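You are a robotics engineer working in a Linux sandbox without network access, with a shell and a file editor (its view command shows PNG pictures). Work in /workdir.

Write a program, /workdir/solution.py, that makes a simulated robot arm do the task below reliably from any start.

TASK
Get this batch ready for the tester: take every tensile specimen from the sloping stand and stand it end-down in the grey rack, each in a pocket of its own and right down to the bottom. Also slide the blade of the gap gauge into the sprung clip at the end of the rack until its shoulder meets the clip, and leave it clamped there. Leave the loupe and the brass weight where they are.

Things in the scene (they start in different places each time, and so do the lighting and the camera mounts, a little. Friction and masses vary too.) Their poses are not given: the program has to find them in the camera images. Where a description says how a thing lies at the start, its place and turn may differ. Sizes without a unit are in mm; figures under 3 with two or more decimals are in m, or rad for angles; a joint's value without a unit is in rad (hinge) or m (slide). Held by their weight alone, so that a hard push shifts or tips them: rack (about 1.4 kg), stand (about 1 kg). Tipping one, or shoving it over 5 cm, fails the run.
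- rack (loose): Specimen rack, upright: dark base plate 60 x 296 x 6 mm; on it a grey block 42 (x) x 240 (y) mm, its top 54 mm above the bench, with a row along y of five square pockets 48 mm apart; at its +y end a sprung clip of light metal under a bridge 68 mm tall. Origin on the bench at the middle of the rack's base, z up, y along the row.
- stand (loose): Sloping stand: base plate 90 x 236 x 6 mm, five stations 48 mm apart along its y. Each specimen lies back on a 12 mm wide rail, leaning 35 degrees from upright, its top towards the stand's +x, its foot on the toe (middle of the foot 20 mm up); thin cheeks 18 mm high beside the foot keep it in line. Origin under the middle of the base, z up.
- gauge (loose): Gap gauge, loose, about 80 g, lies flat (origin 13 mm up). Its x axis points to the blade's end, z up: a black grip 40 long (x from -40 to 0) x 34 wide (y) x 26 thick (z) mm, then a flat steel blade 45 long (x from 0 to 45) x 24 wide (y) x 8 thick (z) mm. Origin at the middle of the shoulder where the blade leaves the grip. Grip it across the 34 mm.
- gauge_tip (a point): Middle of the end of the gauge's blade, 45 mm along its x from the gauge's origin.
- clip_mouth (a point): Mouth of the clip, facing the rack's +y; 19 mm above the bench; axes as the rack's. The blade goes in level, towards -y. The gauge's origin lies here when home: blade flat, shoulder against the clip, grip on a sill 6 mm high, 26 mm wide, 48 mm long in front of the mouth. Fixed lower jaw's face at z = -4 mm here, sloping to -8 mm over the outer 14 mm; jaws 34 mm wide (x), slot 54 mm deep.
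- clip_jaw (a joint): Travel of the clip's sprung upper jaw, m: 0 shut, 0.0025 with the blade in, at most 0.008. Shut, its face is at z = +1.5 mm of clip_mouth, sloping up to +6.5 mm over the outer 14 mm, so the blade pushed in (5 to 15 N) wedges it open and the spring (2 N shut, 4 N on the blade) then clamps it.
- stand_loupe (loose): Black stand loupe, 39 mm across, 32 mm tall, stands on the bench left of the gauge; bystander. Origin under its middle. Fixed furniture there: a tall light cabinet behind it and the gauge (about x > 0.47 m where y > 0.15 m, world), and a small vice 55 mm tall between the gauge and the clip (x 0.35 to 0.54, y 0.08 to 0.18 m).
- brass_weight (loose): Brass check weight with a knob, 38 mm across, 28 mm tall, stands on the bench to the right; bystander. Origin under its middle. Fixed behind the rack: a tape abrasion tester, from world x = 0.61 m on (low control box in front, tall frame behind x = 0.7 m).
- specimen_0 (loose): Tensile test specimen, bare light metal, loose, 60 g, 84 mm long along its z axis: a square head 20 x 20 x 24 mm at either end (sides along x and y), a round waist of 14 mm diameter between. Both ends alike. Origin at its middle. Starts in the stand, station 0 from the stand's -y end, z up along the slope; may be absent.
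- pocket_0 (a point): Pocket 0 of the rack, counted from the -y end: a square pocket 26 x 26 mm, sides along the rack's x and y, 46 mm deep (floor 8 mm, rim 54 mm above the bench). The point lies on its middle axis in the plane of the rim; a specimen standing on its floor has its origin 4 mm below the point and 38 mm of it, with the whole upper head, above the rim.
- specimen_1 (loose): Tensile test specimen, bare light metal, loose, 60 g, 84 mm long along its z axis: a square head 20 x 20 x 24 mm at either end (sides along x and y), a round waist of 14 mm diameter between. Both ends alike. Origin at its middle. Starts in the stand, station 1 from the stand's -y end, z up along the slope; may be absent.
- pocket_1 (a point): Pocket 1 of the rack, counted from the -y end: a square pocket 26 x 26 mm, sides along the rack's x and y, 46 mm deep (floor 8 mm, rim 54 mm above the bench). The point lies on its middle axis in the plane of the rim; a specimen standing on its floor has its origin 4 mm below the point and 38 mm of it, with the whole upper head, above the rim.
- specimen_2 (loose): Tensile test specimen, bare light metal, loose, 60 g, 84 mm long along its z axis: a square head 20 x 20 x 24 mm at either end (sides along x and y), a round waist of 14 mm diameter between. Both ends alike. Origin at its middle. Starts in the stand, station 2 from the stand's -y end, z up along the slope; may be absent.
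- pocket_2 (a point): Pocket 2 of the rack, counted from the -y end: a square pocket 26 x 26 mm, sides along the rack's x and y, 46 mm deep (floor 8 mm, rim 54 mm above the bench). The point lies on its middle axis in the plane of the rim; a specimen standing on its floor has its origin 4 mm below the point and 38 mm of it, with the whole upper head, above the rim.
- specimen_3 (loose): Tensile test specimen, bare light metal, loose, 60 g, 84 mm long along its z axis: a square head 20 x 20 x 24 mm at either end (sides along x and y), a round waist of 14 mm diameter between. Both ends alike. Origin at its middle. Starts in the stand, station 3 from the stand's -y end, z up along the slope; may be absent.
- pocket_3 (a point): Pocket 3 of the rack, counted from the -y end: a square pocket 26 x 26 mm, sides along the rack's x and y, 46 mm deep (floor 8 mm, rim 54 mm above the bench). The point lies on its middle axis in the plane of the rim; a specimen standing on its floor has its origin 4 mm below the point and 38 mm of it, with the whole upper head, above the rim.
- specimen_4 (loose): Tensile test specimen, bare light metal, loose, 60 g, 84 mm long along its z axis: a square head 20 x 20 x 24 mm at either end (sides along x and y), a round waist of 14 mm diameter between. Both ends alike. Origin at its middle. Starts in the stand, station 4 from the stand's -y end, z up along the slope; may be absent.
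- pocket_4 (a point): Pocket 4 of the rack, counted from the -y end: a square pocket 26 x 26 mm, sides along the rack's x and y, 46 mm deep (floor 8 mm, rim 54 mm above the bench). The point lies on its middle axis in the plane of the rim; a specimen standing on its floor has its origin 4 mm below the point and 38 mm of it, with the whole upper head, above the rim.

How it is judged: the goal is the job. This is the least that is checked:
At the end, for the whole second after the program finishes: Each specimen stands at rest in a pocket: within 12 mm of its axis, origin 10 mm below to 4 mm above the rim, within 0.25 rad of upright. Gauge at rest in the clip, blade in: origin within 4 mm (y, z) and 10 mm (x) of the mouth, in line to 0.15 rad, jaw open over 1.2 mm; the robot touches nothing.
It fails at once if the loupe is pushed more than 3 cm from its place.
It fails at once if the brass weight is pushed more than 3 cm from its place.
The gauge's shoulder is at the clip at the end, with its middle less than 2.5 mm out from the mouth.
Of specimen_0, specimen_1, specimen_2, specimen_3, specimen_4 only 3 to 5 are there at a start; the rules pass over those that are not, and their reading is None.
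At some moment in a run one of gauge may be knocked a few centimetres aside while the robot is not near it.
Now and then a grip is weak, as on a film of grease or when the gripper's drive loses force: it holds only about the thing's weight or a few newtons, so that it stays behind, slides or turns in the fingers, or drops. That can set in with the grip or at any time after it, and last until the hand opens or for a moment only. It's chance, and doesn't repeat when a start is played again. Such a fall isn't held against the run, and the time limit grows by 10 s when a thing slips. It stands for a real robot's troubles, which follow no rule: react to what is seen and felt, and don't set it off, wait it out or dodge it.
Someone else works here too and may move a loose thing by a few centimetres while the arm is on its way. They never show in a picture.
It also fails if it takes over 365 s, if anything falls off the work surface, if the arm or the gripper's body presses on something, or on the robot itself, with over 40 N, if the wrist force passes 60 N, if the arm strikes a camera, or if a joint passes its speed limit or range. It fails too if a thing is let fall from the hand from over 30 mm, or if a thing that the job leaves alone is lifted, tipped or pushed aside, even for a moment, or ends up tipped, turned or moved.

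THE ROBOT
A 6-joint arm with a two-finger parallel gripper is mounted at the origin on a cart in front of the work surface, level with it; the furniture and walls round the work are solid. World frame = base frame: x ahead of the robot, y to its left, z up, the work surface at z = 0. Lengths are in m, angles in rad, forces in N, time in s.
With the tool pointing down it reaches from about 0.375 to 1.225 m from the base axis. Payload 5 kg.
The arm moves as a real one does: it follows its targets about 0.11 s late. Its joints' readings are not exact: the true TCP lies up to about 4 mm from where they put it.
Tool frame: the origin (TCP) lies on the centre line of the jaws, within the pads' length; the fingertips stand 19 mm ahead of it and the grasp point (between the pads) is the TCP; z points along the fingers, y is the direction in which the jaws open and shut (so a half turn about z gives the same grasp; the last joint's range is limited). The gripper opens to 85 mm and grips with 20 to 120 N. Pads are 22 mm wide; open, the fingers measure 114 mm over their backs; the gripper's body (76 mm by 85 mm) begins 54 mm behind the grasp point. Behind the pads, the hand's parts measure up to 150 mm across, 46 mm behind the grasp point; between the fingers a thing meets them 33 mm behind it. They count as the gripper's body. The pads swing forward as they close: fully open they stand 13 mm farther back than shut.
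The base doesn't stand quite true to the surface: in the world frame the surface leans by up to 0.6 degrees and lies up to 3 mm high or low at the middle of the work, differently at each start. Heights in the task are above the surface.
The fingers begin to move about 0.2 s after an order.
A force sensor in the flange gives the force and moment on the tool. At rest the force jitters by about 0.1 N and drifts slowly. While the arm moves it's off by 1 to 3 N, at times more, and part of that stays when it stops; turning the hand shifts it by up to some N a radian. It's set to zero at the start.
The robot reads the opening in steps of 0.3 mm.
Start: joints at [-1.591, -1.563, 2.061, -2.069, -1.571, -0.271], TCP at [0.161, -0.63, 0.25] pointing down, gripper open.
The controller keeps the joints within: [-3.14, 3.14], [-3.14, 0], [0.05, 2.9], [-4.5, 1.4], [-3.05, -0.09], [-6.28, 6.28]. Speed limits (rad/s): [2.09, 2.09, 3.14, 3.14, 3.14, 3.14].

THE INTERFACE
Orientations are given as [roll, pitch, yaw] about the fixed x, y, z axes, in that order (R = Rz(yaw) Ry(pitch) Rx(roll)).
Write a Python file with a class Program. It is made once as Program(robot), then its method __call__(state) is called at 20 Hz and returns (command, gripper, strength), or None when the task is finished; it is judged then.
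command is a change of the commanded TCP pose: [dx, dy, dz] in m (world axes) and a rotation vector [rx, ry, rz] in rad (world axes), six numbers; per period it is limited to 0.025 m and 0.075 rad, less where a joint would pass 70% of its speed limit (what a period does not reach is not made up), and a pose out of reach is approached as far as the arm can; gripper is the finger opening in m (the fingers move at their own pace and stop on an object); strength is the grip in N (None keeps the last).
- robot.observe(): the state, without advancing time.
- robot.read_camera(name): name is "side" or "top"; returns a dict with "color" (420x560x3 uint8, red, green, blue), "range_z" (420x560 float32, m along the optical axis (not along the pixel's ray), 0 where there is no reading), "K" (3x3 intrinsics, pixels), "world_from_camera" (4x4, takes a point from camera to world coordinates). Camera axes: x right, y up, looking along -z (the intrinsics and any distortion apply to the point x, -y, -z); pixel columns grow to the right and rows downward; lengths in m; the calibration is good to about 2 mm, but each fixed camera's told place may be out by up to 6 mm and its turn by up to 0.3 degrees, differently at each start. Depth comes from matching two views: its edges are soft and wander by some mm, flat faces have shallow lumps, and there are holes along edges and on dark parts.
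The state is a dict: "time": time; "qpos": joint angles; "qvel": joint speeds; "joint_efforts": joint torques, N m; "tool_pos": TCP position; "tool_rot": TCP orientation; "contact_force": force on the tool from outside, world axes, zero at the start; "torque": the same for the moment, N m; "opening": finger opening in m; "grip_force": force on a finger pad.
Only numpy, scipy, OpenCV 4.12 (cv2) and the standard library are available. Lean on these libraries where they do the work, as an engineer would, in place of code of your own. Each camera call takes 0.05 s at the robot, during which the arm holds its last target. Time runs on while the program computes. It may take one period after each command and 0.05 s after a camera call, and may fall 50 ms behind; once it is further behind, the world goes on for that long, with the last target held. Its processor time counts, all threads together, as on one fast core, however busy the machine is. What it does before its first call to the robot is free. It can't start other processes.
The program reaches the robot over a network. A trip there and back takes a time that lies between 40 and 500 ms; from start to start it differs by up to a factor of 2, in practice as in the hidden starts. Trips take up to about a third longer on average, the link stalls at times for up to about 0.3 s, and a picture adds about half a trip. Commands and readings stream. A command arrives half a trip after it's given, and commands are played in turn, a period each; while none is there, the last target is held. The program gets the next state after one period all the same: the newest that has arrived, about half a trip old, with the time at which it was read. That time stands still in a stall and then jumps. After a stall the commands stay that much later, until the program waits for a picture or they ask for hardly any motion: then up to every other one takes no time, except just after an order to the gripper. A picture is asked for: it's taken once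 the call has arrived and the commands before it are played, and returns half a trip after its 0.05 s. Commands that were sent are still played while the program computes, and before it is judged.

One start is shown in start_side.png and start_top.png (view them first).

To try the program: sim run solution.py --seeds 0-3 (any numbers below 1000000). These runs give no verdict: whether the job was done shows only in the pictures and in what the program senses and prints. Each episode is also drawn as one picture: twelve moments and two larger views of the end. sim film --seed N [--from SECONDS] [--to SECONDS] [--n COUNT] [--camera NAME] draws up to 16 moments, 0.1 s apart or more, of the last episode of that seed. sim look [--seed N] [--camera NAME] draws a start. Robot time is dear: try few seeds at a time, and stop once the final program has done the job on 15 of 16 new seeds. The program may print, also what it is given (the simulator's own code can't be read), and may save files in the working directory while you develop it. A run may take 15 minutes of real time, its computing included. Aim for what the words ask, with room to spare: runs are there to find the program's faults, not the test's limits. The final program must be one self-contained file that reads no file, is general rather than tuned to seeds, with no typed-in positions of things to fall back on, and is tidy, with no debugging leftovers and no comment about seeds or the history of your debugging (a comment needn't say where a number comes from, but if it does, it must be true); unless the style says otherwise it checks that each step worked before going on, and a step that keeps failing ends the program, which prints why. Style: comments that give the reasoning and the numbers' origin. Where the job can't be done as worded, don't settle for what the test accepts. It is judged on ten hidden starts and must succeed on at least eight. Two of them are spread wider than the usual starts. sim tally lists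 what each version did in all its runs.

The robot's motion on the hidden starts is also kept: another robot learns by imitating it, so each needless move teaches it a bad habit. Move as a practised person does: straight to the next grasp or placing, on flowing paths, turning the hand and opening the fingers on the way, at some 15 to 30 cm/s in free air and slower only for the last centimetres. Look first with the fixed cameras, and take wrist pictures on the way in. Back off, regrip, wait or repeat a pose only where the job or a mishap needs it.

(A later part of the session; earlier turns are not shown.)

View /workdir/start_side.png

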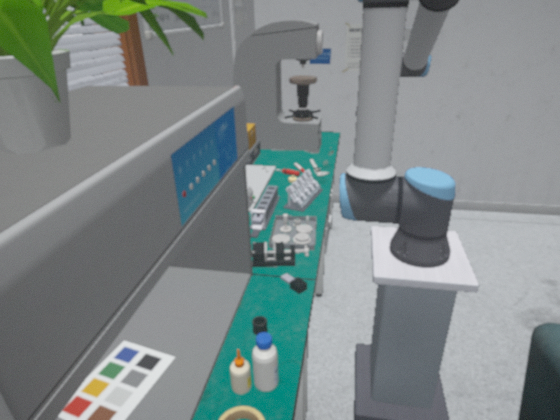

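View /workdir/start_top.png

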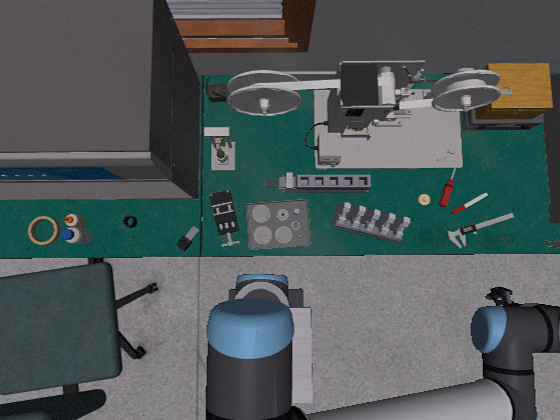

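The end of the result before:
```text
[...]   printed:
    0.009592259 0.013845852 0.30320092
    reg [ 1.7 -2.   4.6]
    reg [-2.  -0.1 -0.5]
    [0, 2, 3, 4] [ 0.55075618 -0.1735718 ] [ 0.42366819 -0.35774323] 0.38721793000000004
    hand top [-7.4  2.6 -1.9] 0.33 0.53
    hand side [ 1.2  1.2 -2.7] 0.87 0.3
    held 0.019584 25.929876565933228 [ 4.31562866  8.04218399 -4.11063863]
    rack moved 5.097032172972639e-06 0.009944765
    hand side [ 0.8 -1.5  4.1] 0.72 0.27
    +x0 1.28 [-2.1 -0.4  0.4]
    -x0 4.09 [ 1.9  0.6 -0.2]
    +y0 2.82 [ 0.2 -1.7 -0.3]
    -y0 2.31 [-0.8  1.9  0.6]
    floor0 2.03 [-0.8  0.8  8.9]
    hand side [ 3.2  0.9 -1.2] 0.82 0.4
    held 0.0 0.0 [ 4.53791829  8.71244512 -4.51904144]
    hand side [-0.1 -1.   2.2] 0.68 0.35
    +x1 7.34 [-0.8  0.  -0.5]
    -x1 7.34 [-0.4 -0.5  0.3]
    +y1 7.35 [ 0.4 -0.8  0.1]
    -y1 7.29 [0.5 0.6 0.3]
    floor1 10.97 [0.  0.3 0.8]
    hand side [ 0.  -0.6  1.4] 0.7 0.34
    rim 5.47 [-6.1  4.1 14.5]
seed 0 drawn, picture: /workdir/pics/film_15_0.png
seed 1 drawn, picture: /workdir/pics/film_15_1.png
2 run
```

```bash
cd /workdir; ls logs; cat > l.py <<'E'
import pickle,sys,numpy as np
np.set_printoptions(linewidth=200,suppress=True,precision=2)
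L,P=pickle.load(open(sys.argv[1],'rb'));a,b=map(float,sys.argv[2:4]);k=int(sys.argv[4]) if len(sys.argv)>4 else 1
for tag,s,c in L[::k]:
    if a<=s['time']<=b: print(tag,'%.2f'%s['time'],s['tool_pos']*1000,c[:3,3]*1000,s['contact_force'],s['torque'],'%.1f %.1f'%(s['opening']*1000,s['grip_force']))
E
python3 l.py logs/e0.pkl 2 7.5 2;echo; python3 l.py logs/e0.pkl 15.5 26 2; echo; python3 l.py logs/e0.pkl 47.5 51; sim film --seed 0 --from 19 --to 22.9 --n 8 --camera top
```

View /workdir/pics/film_15_0.png

```text
e0.pkl
go 2.09 [ 327.46 -536.42  181.75] [ 385.14 -503.67  157.86] [ 3.92  2.1  -3.13] [-0.33 -0.58  0.06] 34.0 0.0
go 2.19 [ 348.78 -524.43  172.95] [ 406.45 -491.67  149.05] [ 4.96  4.5  -3.76] [-0.34 -0.66  0.07] 34.0 0.0
go 2.29 [ 370.08 -512.45  164.16] [ 427.77 -479.67  140.24] [ 5.52  3.48 -1.85] [-0.36 -0.73  0.07] 34.0 0.0
go 2.39 [ 391.4  -500.45  155.36] [ 448.78 -467.84  131.56] [ 4.58  3.81 -2.15] [-0.36 -0.84  0.08] 34.0 0.0
go 2.50 [ 414.49 -487.46  145.83] [ 465.19 -458.6   124.78] [ 5.04  4.65 -3.64] [-0.36 -0.91  0.08] 34.0 0.0
go 2.59 [ 433.94 -476.5   137.79] [ 472.02 -454.76  121.96] [ 4.68  5.85 -4.28] [-0.34 -1.03  0.07] 34.0 0.0
go 2.68 [ 451.89 -466.29  130.3 ] [ 472.8  -454.32  121.64] [ 5.44  3.9  -3.71] [-0.3  -1.21  0.02] 34.0 0.0
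go 3.38 [ 472.8  -454.31  121.63] [ 472.73 -454.38  121.4 ] [ 4.27  5.19 -4.89] [-0.31 -1.13  0.08] 34.0 0.0
go 3.48 [ 472.79 -454.33  121.64] [ 472.41 -454.68  120.18] [ 4.51  5.1  -4.73] [-0.32 -1.13  0.08] 34.0 0.0
go 3.56 [ 472.77 -454.39  121.58] [ 471.81 -455.22  118.  ] [ 4.17  4.96 -4.89] [-0.32 -1.13  0.09] 34.0 0.0
go 3.68 [ 472.53 -454.75  120.73] [ 471.17 -455.81  115.61] [ 4.13  5.27 -5.46] [-0.3  -1.13  0.11] 34.0 0.0
go 3.77 [ 472.13 -455.11  119.35] [ 470.69 -456.25  113.83] [ 4.64  6.6  -5.23] [-0.23 -1.15  0.11] 34.0 0.0
go 3.88 [ 471.54 -455.63  116.95] [ 470.51 -456.41  113.17] [ 4.27  7.74 -5.44] [-0.09 -1.21  0.09] 34.0 0.0
go 3.98 [ 470.99 -455.92  114.82] [ 470.5  -456.42  113.13] [ 3.53  8.59 -5.87] [ 0.06 -1.22  0.07] 34.0 0.0
appr 4.08 [ 470.68 -456.09  113.62] [ 469.98 -456.42  112.4 ] [ 4.41  9.05 -4.99] [ 0.13 -1.22  0.09] 34.0 0.0
appr 4.18 [ 470.52 -456.19  113.17] [ 467.36 -456.39  108.74] [ 4.46  8.49 -4.58] [ 0.13 -1.21  0.1 ] 34.0 0.0
appr 4.28 [ 470.3  -456.38  112.86] [ 462.64 -456.34  102.15] [ 4.51  8.7  -4.71] [ 0.12 -1.2   0.11] 34.0 0.0
appr 4.37 [ 469.29 -456.49  111.44] [ 457.43 -456.28   94.86] [ 4.96  8.25 -3.26] [ 0.11 -1.2   0.11] 34.0 0.0
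appr 4.48 [ 465.5  -456.47  106.09] [ 452.91 -456.23   88.54] [ 4.67  8.64 -3.8 ] [ 0.12 -1.21  0.11] 34.0 0.0
appr 4.57 [ 461.5  -456.39  100.51] [ 450.56 -456.2    85.26] [ 5.33  8.55 -4.2 ] [ 0.11 -1.22  0.11] 34.0 0.0
appr 4.67 [ 456.13 -456.27   93.02] [ 450.13 -456.2    84.67] [ 4.64  7.47 -5.25] [ 0.12 -1.21  0.11] 34.0 0.0
close 4.77 [ 452.6  -456.19   88.12] [ 450.13 -456.2    84.67] [ 4.52  8.74 -4.91] [ 0.12 -1.21  0.11] 34.0 0.0
close 4.88 [ 450.56 -456.11   85.3 ] [ 450.13 -456.2    84.67] [ 4.72  8.54 -4.34] [ 0.12 -1.22  0.11] 34.0 0.0
close 4.97 [ 450.17 -456.15   84.73] [ 450.13 -456.2    84.67] [ 4.48  8.01 -4.31] [ 0.12 -1.21  0.11] 34.0 0.0
close 5.08 [ 450.14 -456.19   84.68] [ 450.13 -456.2    84.67] [ 4.55  8.41 -4.39] [ 0.12 -1.21  0.11] 30.5 0.0
close 5.17 [ 450.13 -456.2    84.68] [ 450.13 -456.2    84.67] [ 4.42  8.28 -4.01] [ 0.1  -1.14  0.1 ] 19.6 25.9
close 5.28 [ 450.13 -456.21   84.68] [ 450.13 -456.2    84.67] [ 4.4   8.5  -4.26] [ 0.11 -1.15  0.11] 19.6 25.9
close 5.38 [ 450.13 -456.21   84.68] [ 450.13 -456.2    84.67] [ 4.45  8.31 -3.67] [ 0.12 -1.15  0.11] 19.6 25.9
close 5.48 [ 450.13 -456.21   84.69] [ 450.13 -456.2    84.67] [ 4.48  8.67 -4.33] [ 0.12 -1.16  0.11] 19.6 25.9
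close 5.58 [ 450.13 -456.21   84.69] [ 450.13 -456.2    84.67] [ 4.32  8.1  -4.05] [ 0.11 -1.16  0.11] 19.6 25.9
close 5.67 [ 450.13 -456.21   84.68] [ 450.13 -456.2    84.67] [ 4.72  8.53 -3.96] [ 0.11 -1.16  0.1 ] 19.6 25.9
close 5.78 [ 450.14 -456.21   84.69] [ 450.13 -456.2    84.67] [ 4.15  8.6  -3.94] [ 0.11 -1.15  0.11] 19.6 25.9
close 5.88 [ 450.13 -456.21   84.68] [ 450.13 -456.2    84.67] [ 4.32  8.04 -4.11] [ 0.11 -1.16  0.11] 19.6 25.9
carry 6.08 [ 450.13 -456.21   84.69] [ 450.65 -456.2    85.39] [ 4.33  8.28 -3.87] [ 0.11 -1.16  0.11] 19.6 25.9
carry 6.17 [ 450.13 -456.2    84.68] [ 453.27 -456.23   89.05] [ 4.24  8.26 -4.23] [ 0.1  -1.16  0.12] 19.6 25.9
carry 6.28 [ 450.43 -456.09   85.06] [ 457.99 -456.28   95.64] [ 4.18  8.41 -5.75] [ 0.11 -1.31  0.11] 19.6 25.9
carry 6.38 [ 451.88 -456.07   87.11] [ 463.   -456.34  103.81] [ 3.08  8.94 -6.17] [ 0.11 -1.3   0.1 ] 19.6 25.9
carry 6.47 [ 455.12 -456.14   91.64] [ 466.58 -456.27  117.46] [ 3.97  8.55 -6.73] [ 0.12 -1.31  0.11] 19.6 25.9
carry 6.58 [ 460.21 -456.27   99.22] [ 469.82 -453.12  135.83] [ 3.58  9.   -4.88] [ 0.12 -1.33  0.12] 19.6 25.9
carry 6.67 [ 463.72 -456.21  107.27] [ 477.66 -440.75  147.19] [ 3.58  7.74 -6.06] [ 0.12 -1.4   0.11] 19.6 25.9
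carry 6.78 [ 467.33 -455.14  123.2 ] [ 490.31 -420.39  149.44] [ 3.43  8.12 -6.93] [ 0.03 -1.33  0.17] 19.6 25.9
carry 6.88 [ 473.29 -448.1   139.68] [ 504.02 -398.3   149.67] [ 4.44  6.86 -4.99] [-0.06 -1.11  0.23] 19.6 25.8
carry 6.97 [ 482.22 -434.23  146.83] [ 517.72 -376.2   149.9 ] [ 2.29  8.14 -3.46] [ 0.   -1.05  0.18] 19.6 25.8
carry 7.08 [ 495.87 -412.39  149.28] [ 531.43 -354.11  150.13] [ 3.84  8.51 -2.62] [ 0.09 -0.98  0.13] 19.6 25.8
carry 7.17 [ 507.02 -394.    149.6 ] [ 545.13 -332.02  150.37] [ 2.71  9.24 -3.52] [-0.17 -0.78  0.24] 19.6 26.4
carry 7.28 [ 521.81 -369.97  149.81] [ 557.73 -311.71  150.58] [ 3.85  6.55 -3.68] [ 0.11 -0.64  0.13] 19.6 25.8
carry 7.38 [ 535.51 -347.8   149.94] [ 565.3  -299.5   150.71] [ 1.55  8.19 -1.72] [ 0.1  -0.46  0.13] 19.6 25.8
carry 7.47 [ 548.87 -326.27  150.17] [ 567.19 -296.46  150.74] [3.09 9.06 1.  ] [ 0.16 -0.3   0.13] 19.6 25.8

-y0 15.53 [ 566.39 -296.15  116.61] [ 566.49 -297.08  116.66] [ 2.11  9.18 -0.95] [ 0.06 -0.02  0.15] 19.6 25.9
-y0 15.65 [ 566.39 -296.31  116.61] [ 566.53 -297.68  116.66] [ 2.14  9.09 -1.04] [ 0.06 -0.01  0.15] 19.6 25.9
-y0 15.75 [ 566.42 -296.65  116.62] [ 566.58 -298.27  116.67] [ 1.73  9.49 -1.13] [ 0.05 -0.02  0.15] 19.6 25.9
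-y0 15.85 [ 566.46 -297.14  116.62] [ 566.62 -298.87  116.67] [ 2.06  9.46 -0.47] [ 0.06 -0.01  0.16] 19.6 25.9
-y0 15.95 [ 566.5  -297.72  116.62] [ 566.66 -299.47  116.67] [ 1.87  9.15 -0.75] [ 0.06 -0.02  0.15] 19.6 25.9
-y0 16.05 [ 566.55 -298.31  116.62] [ 566.71 -300.07  116.67] [ 1.77 10.01 -0.59] [0.29 0.02 0.15] 19.6 25.6
-y0 16.15 [ 566.53 -298.69  116.5 ] [ 566.72 -300.28  116.67] [ 2.   12.65  0.09] [1.19 0.04 0.14] 19.6 24.4
-y0 16.25 [ 566.54 -299.2   116.44] [ 566.64 -299.16  116.67] [ 1.64 12.5  -0.4 ] [1.15 0.05 0.15] 19.6 23.9
-y0 16.36 [ 566.59 -299.78  116.45] [ 566.5  -297.22  116.66] [ 1.72 12.36 -0.53] [1.11 0.05 0.14] 19.6 23.9
-y0 16.45 [ 566.61 -299.62  116.46] [ 566.43 -296.24  116.66] [ 2.15 10.8  -1.1 ] [ 0.6  -0.    0.15] 19.6 24.0
-y0 16.55 [ 566.58 -298.69  116.6 ] [ 566.42 -296.18  116.5 ] [ 1.59  9.32 -0.93] [ 0.03 -0.02  0.16] 19.6 24.5
-y0 16.65 [ 566.45 -297.14  116.6 ] [ 566.39 -296.19  114.08] [ 2.17  9.24 -0.47] [ 0.07 -0.02  0.16] 19.6 24.5
-y0 16.75 [ 566.4  -296.35  116.59] [ 566.32 -296.2   107.5 ] [ 1.66  9.14 -0.06] [ 0.06 -0.02  0.15] 19.6 24.5
-y0 16.86 [ 566.44 -296.21  115.84] [ 566.22 -296.22   98.72] [ 2.23  9.08 -0.5 ] [ 0.06 -0.02  0.16] 19.6 24.5
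-y0 16.95 [ 566.47 -296.26  112.77] [ 566.14 -296.24   91.12] [1.82 8.67 1.03] [ 0.05 -0.02  0.15] 19.6 24.5
-y0 17.05 [ 566.38 -296.31  106.06] [ 566.09 -296.25   87.31] [2.42 9.13 0.02] [ 0.05 -0.04  0.16] 19.6 24.5
-y0 17.15 [ 566.21 -296.24   97.79] [ 566.09 -296.25   86.66] [ 2.98 10.01 -0.77] [ 0.06 -0.03  0.16] 19.6 24.5
floor0 17.24 [ 566.03 -296.16   91.44] [ 566.09 -296.25   86.66] [ 2.47  8.8  -1.76] [ 0.06 -0.02  0.16] 19.6 24.5
floor0 17.34 [ 565.94 -296.12   87.74] [ 566.09 -296.25   86.66] [ 2.16  8.55 -2.03] [ 0.05 -0.02  0.16] 19.6 24.5
floor0 17.45 [ 565.99 -296.16   86.72] [ 566.09 -296.25   86.66] [ 2.29  9.34 -0.12] [ 0.05 -0.03  0.15] 19.6 24.5
floor0 17.55 [ 566.03 -296.2    86.61] [ 566.09 -296.25   86.6 ] [ 2.37  8.98 -0.43] [ 0.05 -0.03  0.16] 19.6 24.5
floor0 17.65 [ 566.05 -296.21   86.62] [ 566.08 -296.25   86.3 ] [ 2.31  8.94 -0.47] [ 0.05 -0.02  0.16] 19.6 24.5
floor0 17.74 [ 566.05 -296.21   86.61] [ 566.08 -296.25   85.76] [ 2.51  9.31 -0.48] [ 0.05 -0.03  0.16] 19.6 24.5
floor0 17.84 [ 566.06 -296.22   86.51] [ 566.07 -296.25   85.16] [ 2.27  9.4  -0.32] [ 0.06 -0.03  0.16] 19.6 24.5
floor0 17.95 [ 566.06 -296.22   86.16] [ 566.06 -296.25   84.56] [ 2.24  9.29 -0.27] [ 0.05 -0.03  0.16] 19.6 24.5
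floor0 18.05 [ 566.05 -296.22   85.64] [ 566.06 -296.25   83.96] [ 2.33  9.27 -0.11] [ 0.05 -0.02  0.16] 19.6 24.5
floor0 18.15 [ 566.04 -296.22   85.05] [ 566.05 -296.26   83.36] [ 2.36  9.02 -0.53] [ 0.06 -0.03  0.15] 19.6 24.5
floor0 18.26 [ 566.19 -296.37   84.63] [ 566.04 -296.26   82.76] [ 1.52 10.16  8.78] [0.51 0.39 0.15] 19.6 25.1
floor0 18.35 [ 566.48 -296.63   84.5 ] [ 566.05 -296.26   83.22] [ 0.78  9.64 14.4 ] [0.36 0.58 0.15] 19.6 25.8
floor0 18.45 [ 566.73 -296.93   84.31] [ 566.07 -296.25   84.85] [-1.01 10.23 21.16] [0.41 0.88 0.15] 19.6 26.5
floor0 18.55 [ 566.9  -297.09   84.27] [ 566.08 -296.25   86.35] [-1.68 11.36 22.85] [0.86 1.25 0.14] 19.6 26.8
floor0 18.65 [ 566.62 -296.85   84.52] [ 566.09 -296.25   86.66] [2.26 8.01 4.24] [-0.3  -0.05  0.16] 19.6 24.5
floor0 18.74 [ 566.1  -296.3    85.07] [ 566.08 -296.25   86.37] [ 1.95  9.   -0.59] [ 0.07 -0.    0.15] 19.6 23.8
floor0 18.86 [ 566.07 -296.23   86.28] [ 566.07 -296.25   84.9 ] [ 2.26  8.7  -0.37] [ 0.05 -0.02  0.15] 19.6 23.8
floor0 18.95 [ 566.08 -296.24   86.53] [ 566.04 -296.26   82.84] [ 2.71  8.91 -1.07] [ 0.06 -0.02  0.15] 19.6 23.8
floor0 19.05 [ 566.08 -296.24   86.02] [ 566.03 -296.26   81.8 ] [ 2.43  9.2  -0.75] [ 0.05 -0.02  0.16] 19.6 23.8
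floor0 19.15 [ 566.06 -296.26   84.51] [ 566.03 -296.26   81.66] [1.09 8.48 8.  ] [-0.06  0.17  0.15] 19.6 25.3
open 19.25 [ 566.92 -297.08   84.08] [ 566.03 -296.26   81.66] [-1.85 12.42 34.03] [1.39 1.48 0.14] 19.6 28.3
open 19.36 [ 567.39 -297.48   83.91] [ 566.03 -296.26   81.66] [-3.29 14.41 38.38] [1.85 1.83 0.14] 19.6 29.1
open 19.45 [ 567.47 -297.52   83.91] [ 566.03 -296.26   81.66] [-3.89 14.78 40.68] [2.13 2.12 0.13] 19.6 29.5
open 19.56 [ 567.29 -297.35   83.61] [ 566.03 -296.26   81.66] [ 2.76  8.45 -0.72] [ 0.   -0.05  0.16] 22.0 0.0
open 19.66 [ 566.1  -296.31   81.88] [ 566.03 -296.26   81.66] [1.68 8.86 0.32] [ 0.06 -0.02  0.16] 33.7 0.0
open 19.75 [ 566.04 -296.26   81.71] [ 566.03 -296.26   81.66] [2.09 8.91 0.18] [ 0.05 -0.02  0.15] 34.0 0.0
open 19.85 [ 566.03 -296.25   81.67] [ 566.03 -296.26   81.66] [2.1  9.01 0.29] [ 0.05 -0.02  0.16] 34.0 0.0
open 19.95 [ 566.03 -296.25   81.67] [ 566.03 -296.26   81.66] [2.05 9.11 0.25] [ 0.04 -0.02  0.15] 34.0 0.0
go 20.05 [ 566.03 -296.25   81.66] [ 566.05 -296.26   83.15] [1.96 9.08 0.18] [ 0.05 -0.02  0.16] 34.0 0.0
go 20.16 [ 566.03 -296.25   81.67] [ 566.13 -296.24   90.65] [2.09 9.24 0.07] [ 0.05 -0.03  0.15] 34.0 0.0
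go 20.25 [ 565.98 -296.21   81.91] [ 566.28 -296.21  104.16] [ 2.42  8.95 -0.24] [ 0.06 -0.02  0.15] 34.0 0.0
go 20.35 [ 565.92 -296.12   84.66] [ 565.81 -296.65  118.42] [ 2.57  8.92 -1.42] [ 0.06 -0.01  0.15] 34.0 0.0
go 20.45 [ 565.99 -296.06   93.04] [ 561.06 -300.23  127.71] [ 3.3   9.52 -2.8 ] [ 0.05 -0.01  0.16] 34.0 0.0
go 20.55 [ 566.13 -296.23  106.09] [ 550.03 -308.44  129.7 ] [ 2.13  8.79 -0.44] [ 0.07 -0.03  0.16] 34.0 0.0
go 20.65 [ 564.75 -297.49  119.02] [ 536.16 -318.74  128.39] [ 2.2   9.49 -0.37] [ 0.12 -0.07  0.15] 34.0 0.0
go 20.76 [ 557.99 -302.61  127.2 ] [ 522.11 -329.17  126.88] [ 2.7   9.28 -0.2 ] [ 0.14 -0.15  0.15] 34.0 0.0
go 20.85 [ 547.69 -310.26  128.63] [ 508.07 -339.6   125.37] [ 2.86  8.64 -0.8 ] [ 0.11 -0.29  0.15] 34.0 0.0
go 20.95 [ 534.3  -320.18  127.79] [ 494.28 -349.83  123.89] [ 3.47  7.87 -2.47] [ 0.11 -0.48  0.15] 34.0 0.0
go 21.05 [ 520.32 -330.53  126.36] [ 484.02 -357.45  122.78] [ 4.37  8.9  -2.32] [ 0.11 -0.67  0.14] 34.0 0.0
go 21.15 [ 506.29 -340.87  124.86] [ 480.26 -360.24  122.38] [ 4.66  9.28 -4.81] [ 0.12 -0.87  0.14] 34.0 0.0
appr 21.57 [ 480.16 -360.36  122.24] [ 479.9  -360.43  122.22] [ 4.46  8.41 -4.76] [ 0.13 -1.21  0.12] 34.0 0.0
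appr 21.66 [ 480.05 -360.43  122.31] [ 478.41 -360.44  120.32] [ 4.74  8.93 -4.77] [ 0.13 -1.21  0.12] 34.0 0.0
appr 21.76 [ 479.97 -360.44  122.29] [ 474.35 -360.44  115.14] [ 4.65  9.05 -4.31] [ 0.13 -1.21  0.11] 34.0 0.0
appr 21.86 [ 479.33 -360.5   121.46] [ 468.9  -360.45  108.18] [ 4.76  8.94 -3.57] [ 0.13 -1.21  0.11] 34.0 0.0
appr 21.97 [ 476.49 -360.56  117.82] [ 463.35 -360.46  101.1 ] [ 4.46  8.31 -4.65] [ 0.13 -1.2   0.11] 34.0 0.0
appr 22.06 [ 472.22 -360.51  112.37] [ 457.8  -360.47   94.01] [ 5.25  8.02 -4.55] [ 0.13 -1.22  0.11] 34.0 0.0
appr 22.17 [ 466.38 -360.5   104.91] [ 452.7  -360.48   87.5 ] [ 5.18  9.1  -4.52] [ 0.13 -1.21  0.11] 34.0 0.0
appr 22.26 [ 461.3  -360.49   98.44] [ 449.64 -360.49   83.59] [ 5.8   9.06 -4.26] [ 0.12 -1.21  0.11] 34.0 0.0
appr 22.37 [ 455.48 -360.47   91.03] [ 448.89 -360.49   82.63] [ 3.75  8.53 -4.71] [ 0.13 -1.21  0.11] 34.0 0.0
close 22.46 [ 451.68 -360.48   86.19] [ 448.86 -360.49   82.6 ] [ 5.14  7.68 -4.75] [ 0.08 -1.2   0.13] 34.0 0.1
close 22.56 [ 449.49 -360.41   83.44] [ 448.86 -360.49   82.6 ] [ 5.01  8.13 -4.14] [ 0.09 -1.21  0.12] 34.0 0.1
close 22.66 [ 448.95 -360.46   82.73] [ 448.86 -360.49   82.6 ] [ 4.66  8.45 -4.03] [ 0.1  -1.21  0.13] 34.0 0.1
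close 22.74 [ 448.88 -360.49   82.63] [ 448.86 -360.49   82.6 ] [ 4.59  8.17 -4.32] [ 0.1  -1.21  0.13] 34.0 0.1
close 22.86 [ 448.86 -360.49   82.6 ] [ 448.86 -360.49   82.6 ] [ 4.54  8.9  -4.04] [ 0.13 -1.22  0.12] 22.0 0.0
close 22.96 [ 448.86 -360.49   82.6 ] [ 448.86 -360.49   82.6 ] [ 4.22  8.83 -4.28] [ 0.13 -1.22  0.11] 7.1 0.0
close 23.05 [ 448.86 -360.48   82.6 ] [ 448.86 -360.49   82.6 ] [ 4.5   8.99 -4.6 ] [ 0.13 -1.21  0.11] 0.0 0.0
close 23.16 [ 448.86 -360.48   82.6 ] [ 448.86 -360.49   82.6 ] [ 4.78  8.42 -4.09] [ 0.13 -1.22  0.11] 0.0 0.0
close 23.27 [ 448.86 -360.49   82.6 ] [ 448.86 -360.49   82.6 ] [ 4.64  8.76 -4.24] [ 0.13 -1.22  0.11] 0.0 0.0
close 23.36 [ 448.86 -360.48   82.59] [ 448.86 -360.49   82.6 ] [ 4.55  9.22 -4.41] [ 0.12 -1.22  0.11] 0.0 0.0
close 23.46 [ 448.85 -360.49   82.6 ] [ 448.86 -360.49   82.6 ] [ 4.41  8.85 -4.43] [ 0.13 -1.21  0.1 ] 0.0 0.0
close 23.56 [ 448.86 -360.48   82.59] [ 448.86 -360.49   82.6 ] [ 4.41  8.76 -4.25] [ 0.13 -1.21  0.12] 0.0 0.0
carry 23.66 [ 448.86 -360.49   82.6 ] [ 448.96 -360.49   82.73] [ 4.64  8.11 -4.37] [ 0.13 -1.21  0.11] 0.0 0.0
carry 23.76 [ 448.85 -360.49   82.6 ] [ 450.37 -360.5    84.69] [ 4.55  8.85 -4.11] [ 0.13 -1.21  0.11] 0.0 0.0
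carry 23.86 [ 448.91 -360.47   82.65] [ 454.21 -360.53   90.04] [ 4.06  8.88 -4.38] [ 0.13 -1.22  0.12] 0.0 0.0
carry 23.95 [ 449.41 -360.4    83.36] [ 459.33 -360.56   97.34] [ 4.32  9.49 -4.93] [ 0.12 -1.21  0.11] 0.0 0.0
carry 24.07 [ 452.17 -360.4    87.28] [ 463.8  -360.59  107.55] [ 3.63  8.78 -5.94] [ 0.11 -1.2   0.1 ] 0.0 0.0
carry 24.16 [ 456.19 -360.47   92.89] [ 466.58 -359.63  124.64] [ 3.33  8.45 -4.8 ] [ 0.13 -1.21  0.1 ] 0.0 0.0
carry 24.27 [ 461.27 -360.51  102.06] [ 470.44 -351.75  140.82] [ 5.09  7.97 -5.45] [ 0.12 -1.3   0.11] 0.0 0.0
carry 24.36 [ 464.59 -360.13  114.28] [ 478.32 -333.16  146.79] [ 4.64  6.79 -6.78] [ 0.07 -1.29  0.14] 0.0 0.0
carry 24.46 [ 467.96 -356.89  130.31] [ 488.26 -309.52  147.29] [ 4.88  6.42 -4.19] [-0.03 -1.15  0.21] 0.0 0.0
carry 24.56 [ 473.46 -345.54  141.82] [ 498.34 -285.55  147.44] [ 2.71  7.03 -4.05] [-0.04 -1.04  0.21] 0.0 0.0
carry 24.66 [ 481.87 -325.82  146.24] [ 508.42 -261.58  147.6 ] [ 3.5   8.85 -4.98] [ 0.06 -0.99  0.15] 0.0 0.0
carry 24.76 [ 491.46 -302.55  147.15] [ 518.5  -237.62  147.75] [ 6.2   9.56 -5.7 ] [ 0.11 -0.89  0.12] 0.0 0.0
carry 24.86 [ 501.43 -278.67  147.38] [ 528.57 -213.65  147.9 ] [ 4.53  8.48 -2.26] [ 0.11 -0.77  0.12] 0.0 0.0
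carry 24.96 [ 511.51 -254.71  147.53] [ 538.65 -189.68  148.05] [ 4.13  7.77 -3.73] [ 0.1  -0.62  0.13] 0.0 0.0
carry 25.06 [ 521.61 -230.76  147.67] [ 547.8  -167.93  148.19] [ 3.04  8.64 -1.7 ] [ 0.09 -0.49  0.14] 0.0 0.0
carry 25.16 [ 531.73 -206.83  147.81] [ 553.03 -155.49  148.27] [ 4.21  8.88 -0.96] [ 0.09 -0.35  0.14] 0.0 0.0
carry 25.26 [ 541.47 -183.54  147.93] [ 554.17 -152.78  148.29] [ 3.18  8.88 -0.31] [ 0.17 -0.22  0.14] 0.0 0.0
ins 25.92 [ 554.18 -152.74  148.29] [ 554.19 -152.73  148.12] [ 2.34  8.71 -0.33] [ 0.05 -0.02  0.15] 0.0 0.0

rim 47.52 [ 558.65 -224.1    75.41] [ 558.64 -224.12   73.78] [2.28 9.03 0.77] [ 0.05 -0.03  0.15] 0.0 0.0
rim 47.57 [ 558.64 -224.1    75.1 ] [ 558.63 -224.12   73.48] [2.33 8.74 0.56] [ 0.05 -0.04  0.16] 0.0 0.0
rim 47.62 [ 558.64 -224.1    74.76] [ 558.63 -224.12   73.18] [2.02 8.75 0.71] [ 0.05 -0.03  0.15] 0.0 0.0
rim 47.66 [ 558.64 -224.1    74.56] [ 558.63 -224.12   72.88] [2.33 8.65 0.79] [ 0.05 -0.02  0.15] 0.0 0.0
rim 47.72 [ 558.63 -224.11   74.21] [ 558.62 -224.12   72.58] [2.6  8.92 0.57] [ 0.05 -0.03  0.16] 0.0 0.0
rim 47.77 [ 558.63 -224.11   73.86] [ 558.62 -224.12   72.28] [2.03 9.63 0.71] [ 0.06 -0.03  0.15] 0.0 0.0
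rim 47.82 [ 558.62 -224.1    73.6 ] [ 558.62 -224.12   71.98] [2.99 8.68 0.7 ] [ 0.05 -0.04  0.15] 0.0 0.0
rim 47.87 [ 558.62 -224.12   73.32] [ 558.61 -224.12   71.68] [2.17 9.14 0.86] [ 0.06 -0.03  0.16] 0.0 0.0
rim 47.92 [ 558.61 -224.11   73.  ] [ 558.61 -224.13   71.38] [2.24 9.01 0.55] [ 0.06 -0.03  0.16] 0.0 0.0
rim 47.97 [ 558.61 -224.11   72.7 ] [ 558.6  -224.13   71.09] [2.38 8.91 0.26] [ 0.05 -0.03  0.15] 0.0 0.0
rim 48.01 [ 558.61 -224.12   72.46] [ 558.6  -224.13   70.79] [2.85 9.01 0.84] [ 0.05 -0.04  0.15] 0.0 0.0
rim 48.07 [ 558.61 -224.12   72.12] [ 558.6  -224.13   70.49] [2.61 8.62 0.67] [ 0.06 -0.03  0.16] 0.0 0.0
rim 48.12 [ 558.6  -224.11   71.82] [ 558.59 -224.13   70.19] [2.32 8.84 0.87] [ 0.06 -0.03  0.16] 0.0 0.0
rim 48.17 [ 558.65 -224.16   71.61] [ 558.59 -224.13   69.89] [-3.88 12.85 15.2 ] [1.18 1.79 0.13] 0.0 7.2
rim 48.23 [ 558.82 -224.26   71.55] [ 558.59 -224.13   69.98] [-2.99 13.74 18.81] [1.38 1.63 0.14] 0.0 9.2
rim 48.26 [ 558.94 -224.34   71.51] [ 558.6  -224.13   70.38] [-4.   14.23 22.62] [1.55 1.77 0.13] 0.0 10.8
rim 48.32 [ 559.14 -224.47   71.43] [ 558.61 -224.13   71.31] [-4.42 15.34 27.77] [1.84 2.03 0.14] 0.0 13.6
rim 48.37 [ 559.33 -224.59   71.38] [ 558.62 -224.12   72.74] [-5.15 16.78 32.37] [2.06 2.23 0.14] 0.0 15.9
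rim 48.42 [ 559.48 -224.7    71.37] [ 558.64 -224.12   74.37] [-5.15 16.47 33.18] [2.1  2.21 0.14] 0.0 16.3
rim 48.47 [ 559.5  -224.7    71.42] [ 558.66 -224.11   75.76] [-3.22 15.24 28.16] [1.76 1.65 0.15] 0.0 13.6
rim 48.52 [ 559.4  -224.59   71.63] [ 558.67 -224.11   76.64] [6.33 8.7  5.42] [ 0.03 -0.97  0.17] 0.0 2.5
rim 48.57 [ 559.06 -224.4    71.85] [ 558.68 -224.11   77.  ] [2.2  8.35 0.08] [ 0.06 -0.01  0.16] -0.0 0.0
rim 48.62 [ 558.69 -224.13   72.56] [ 558.68 -224.11   77.08] [ 1.84  8.72 -0.59] [0.07 0.   0.15] 0.0 0.0
picture: /workdir/pics/part_0_0.png
```

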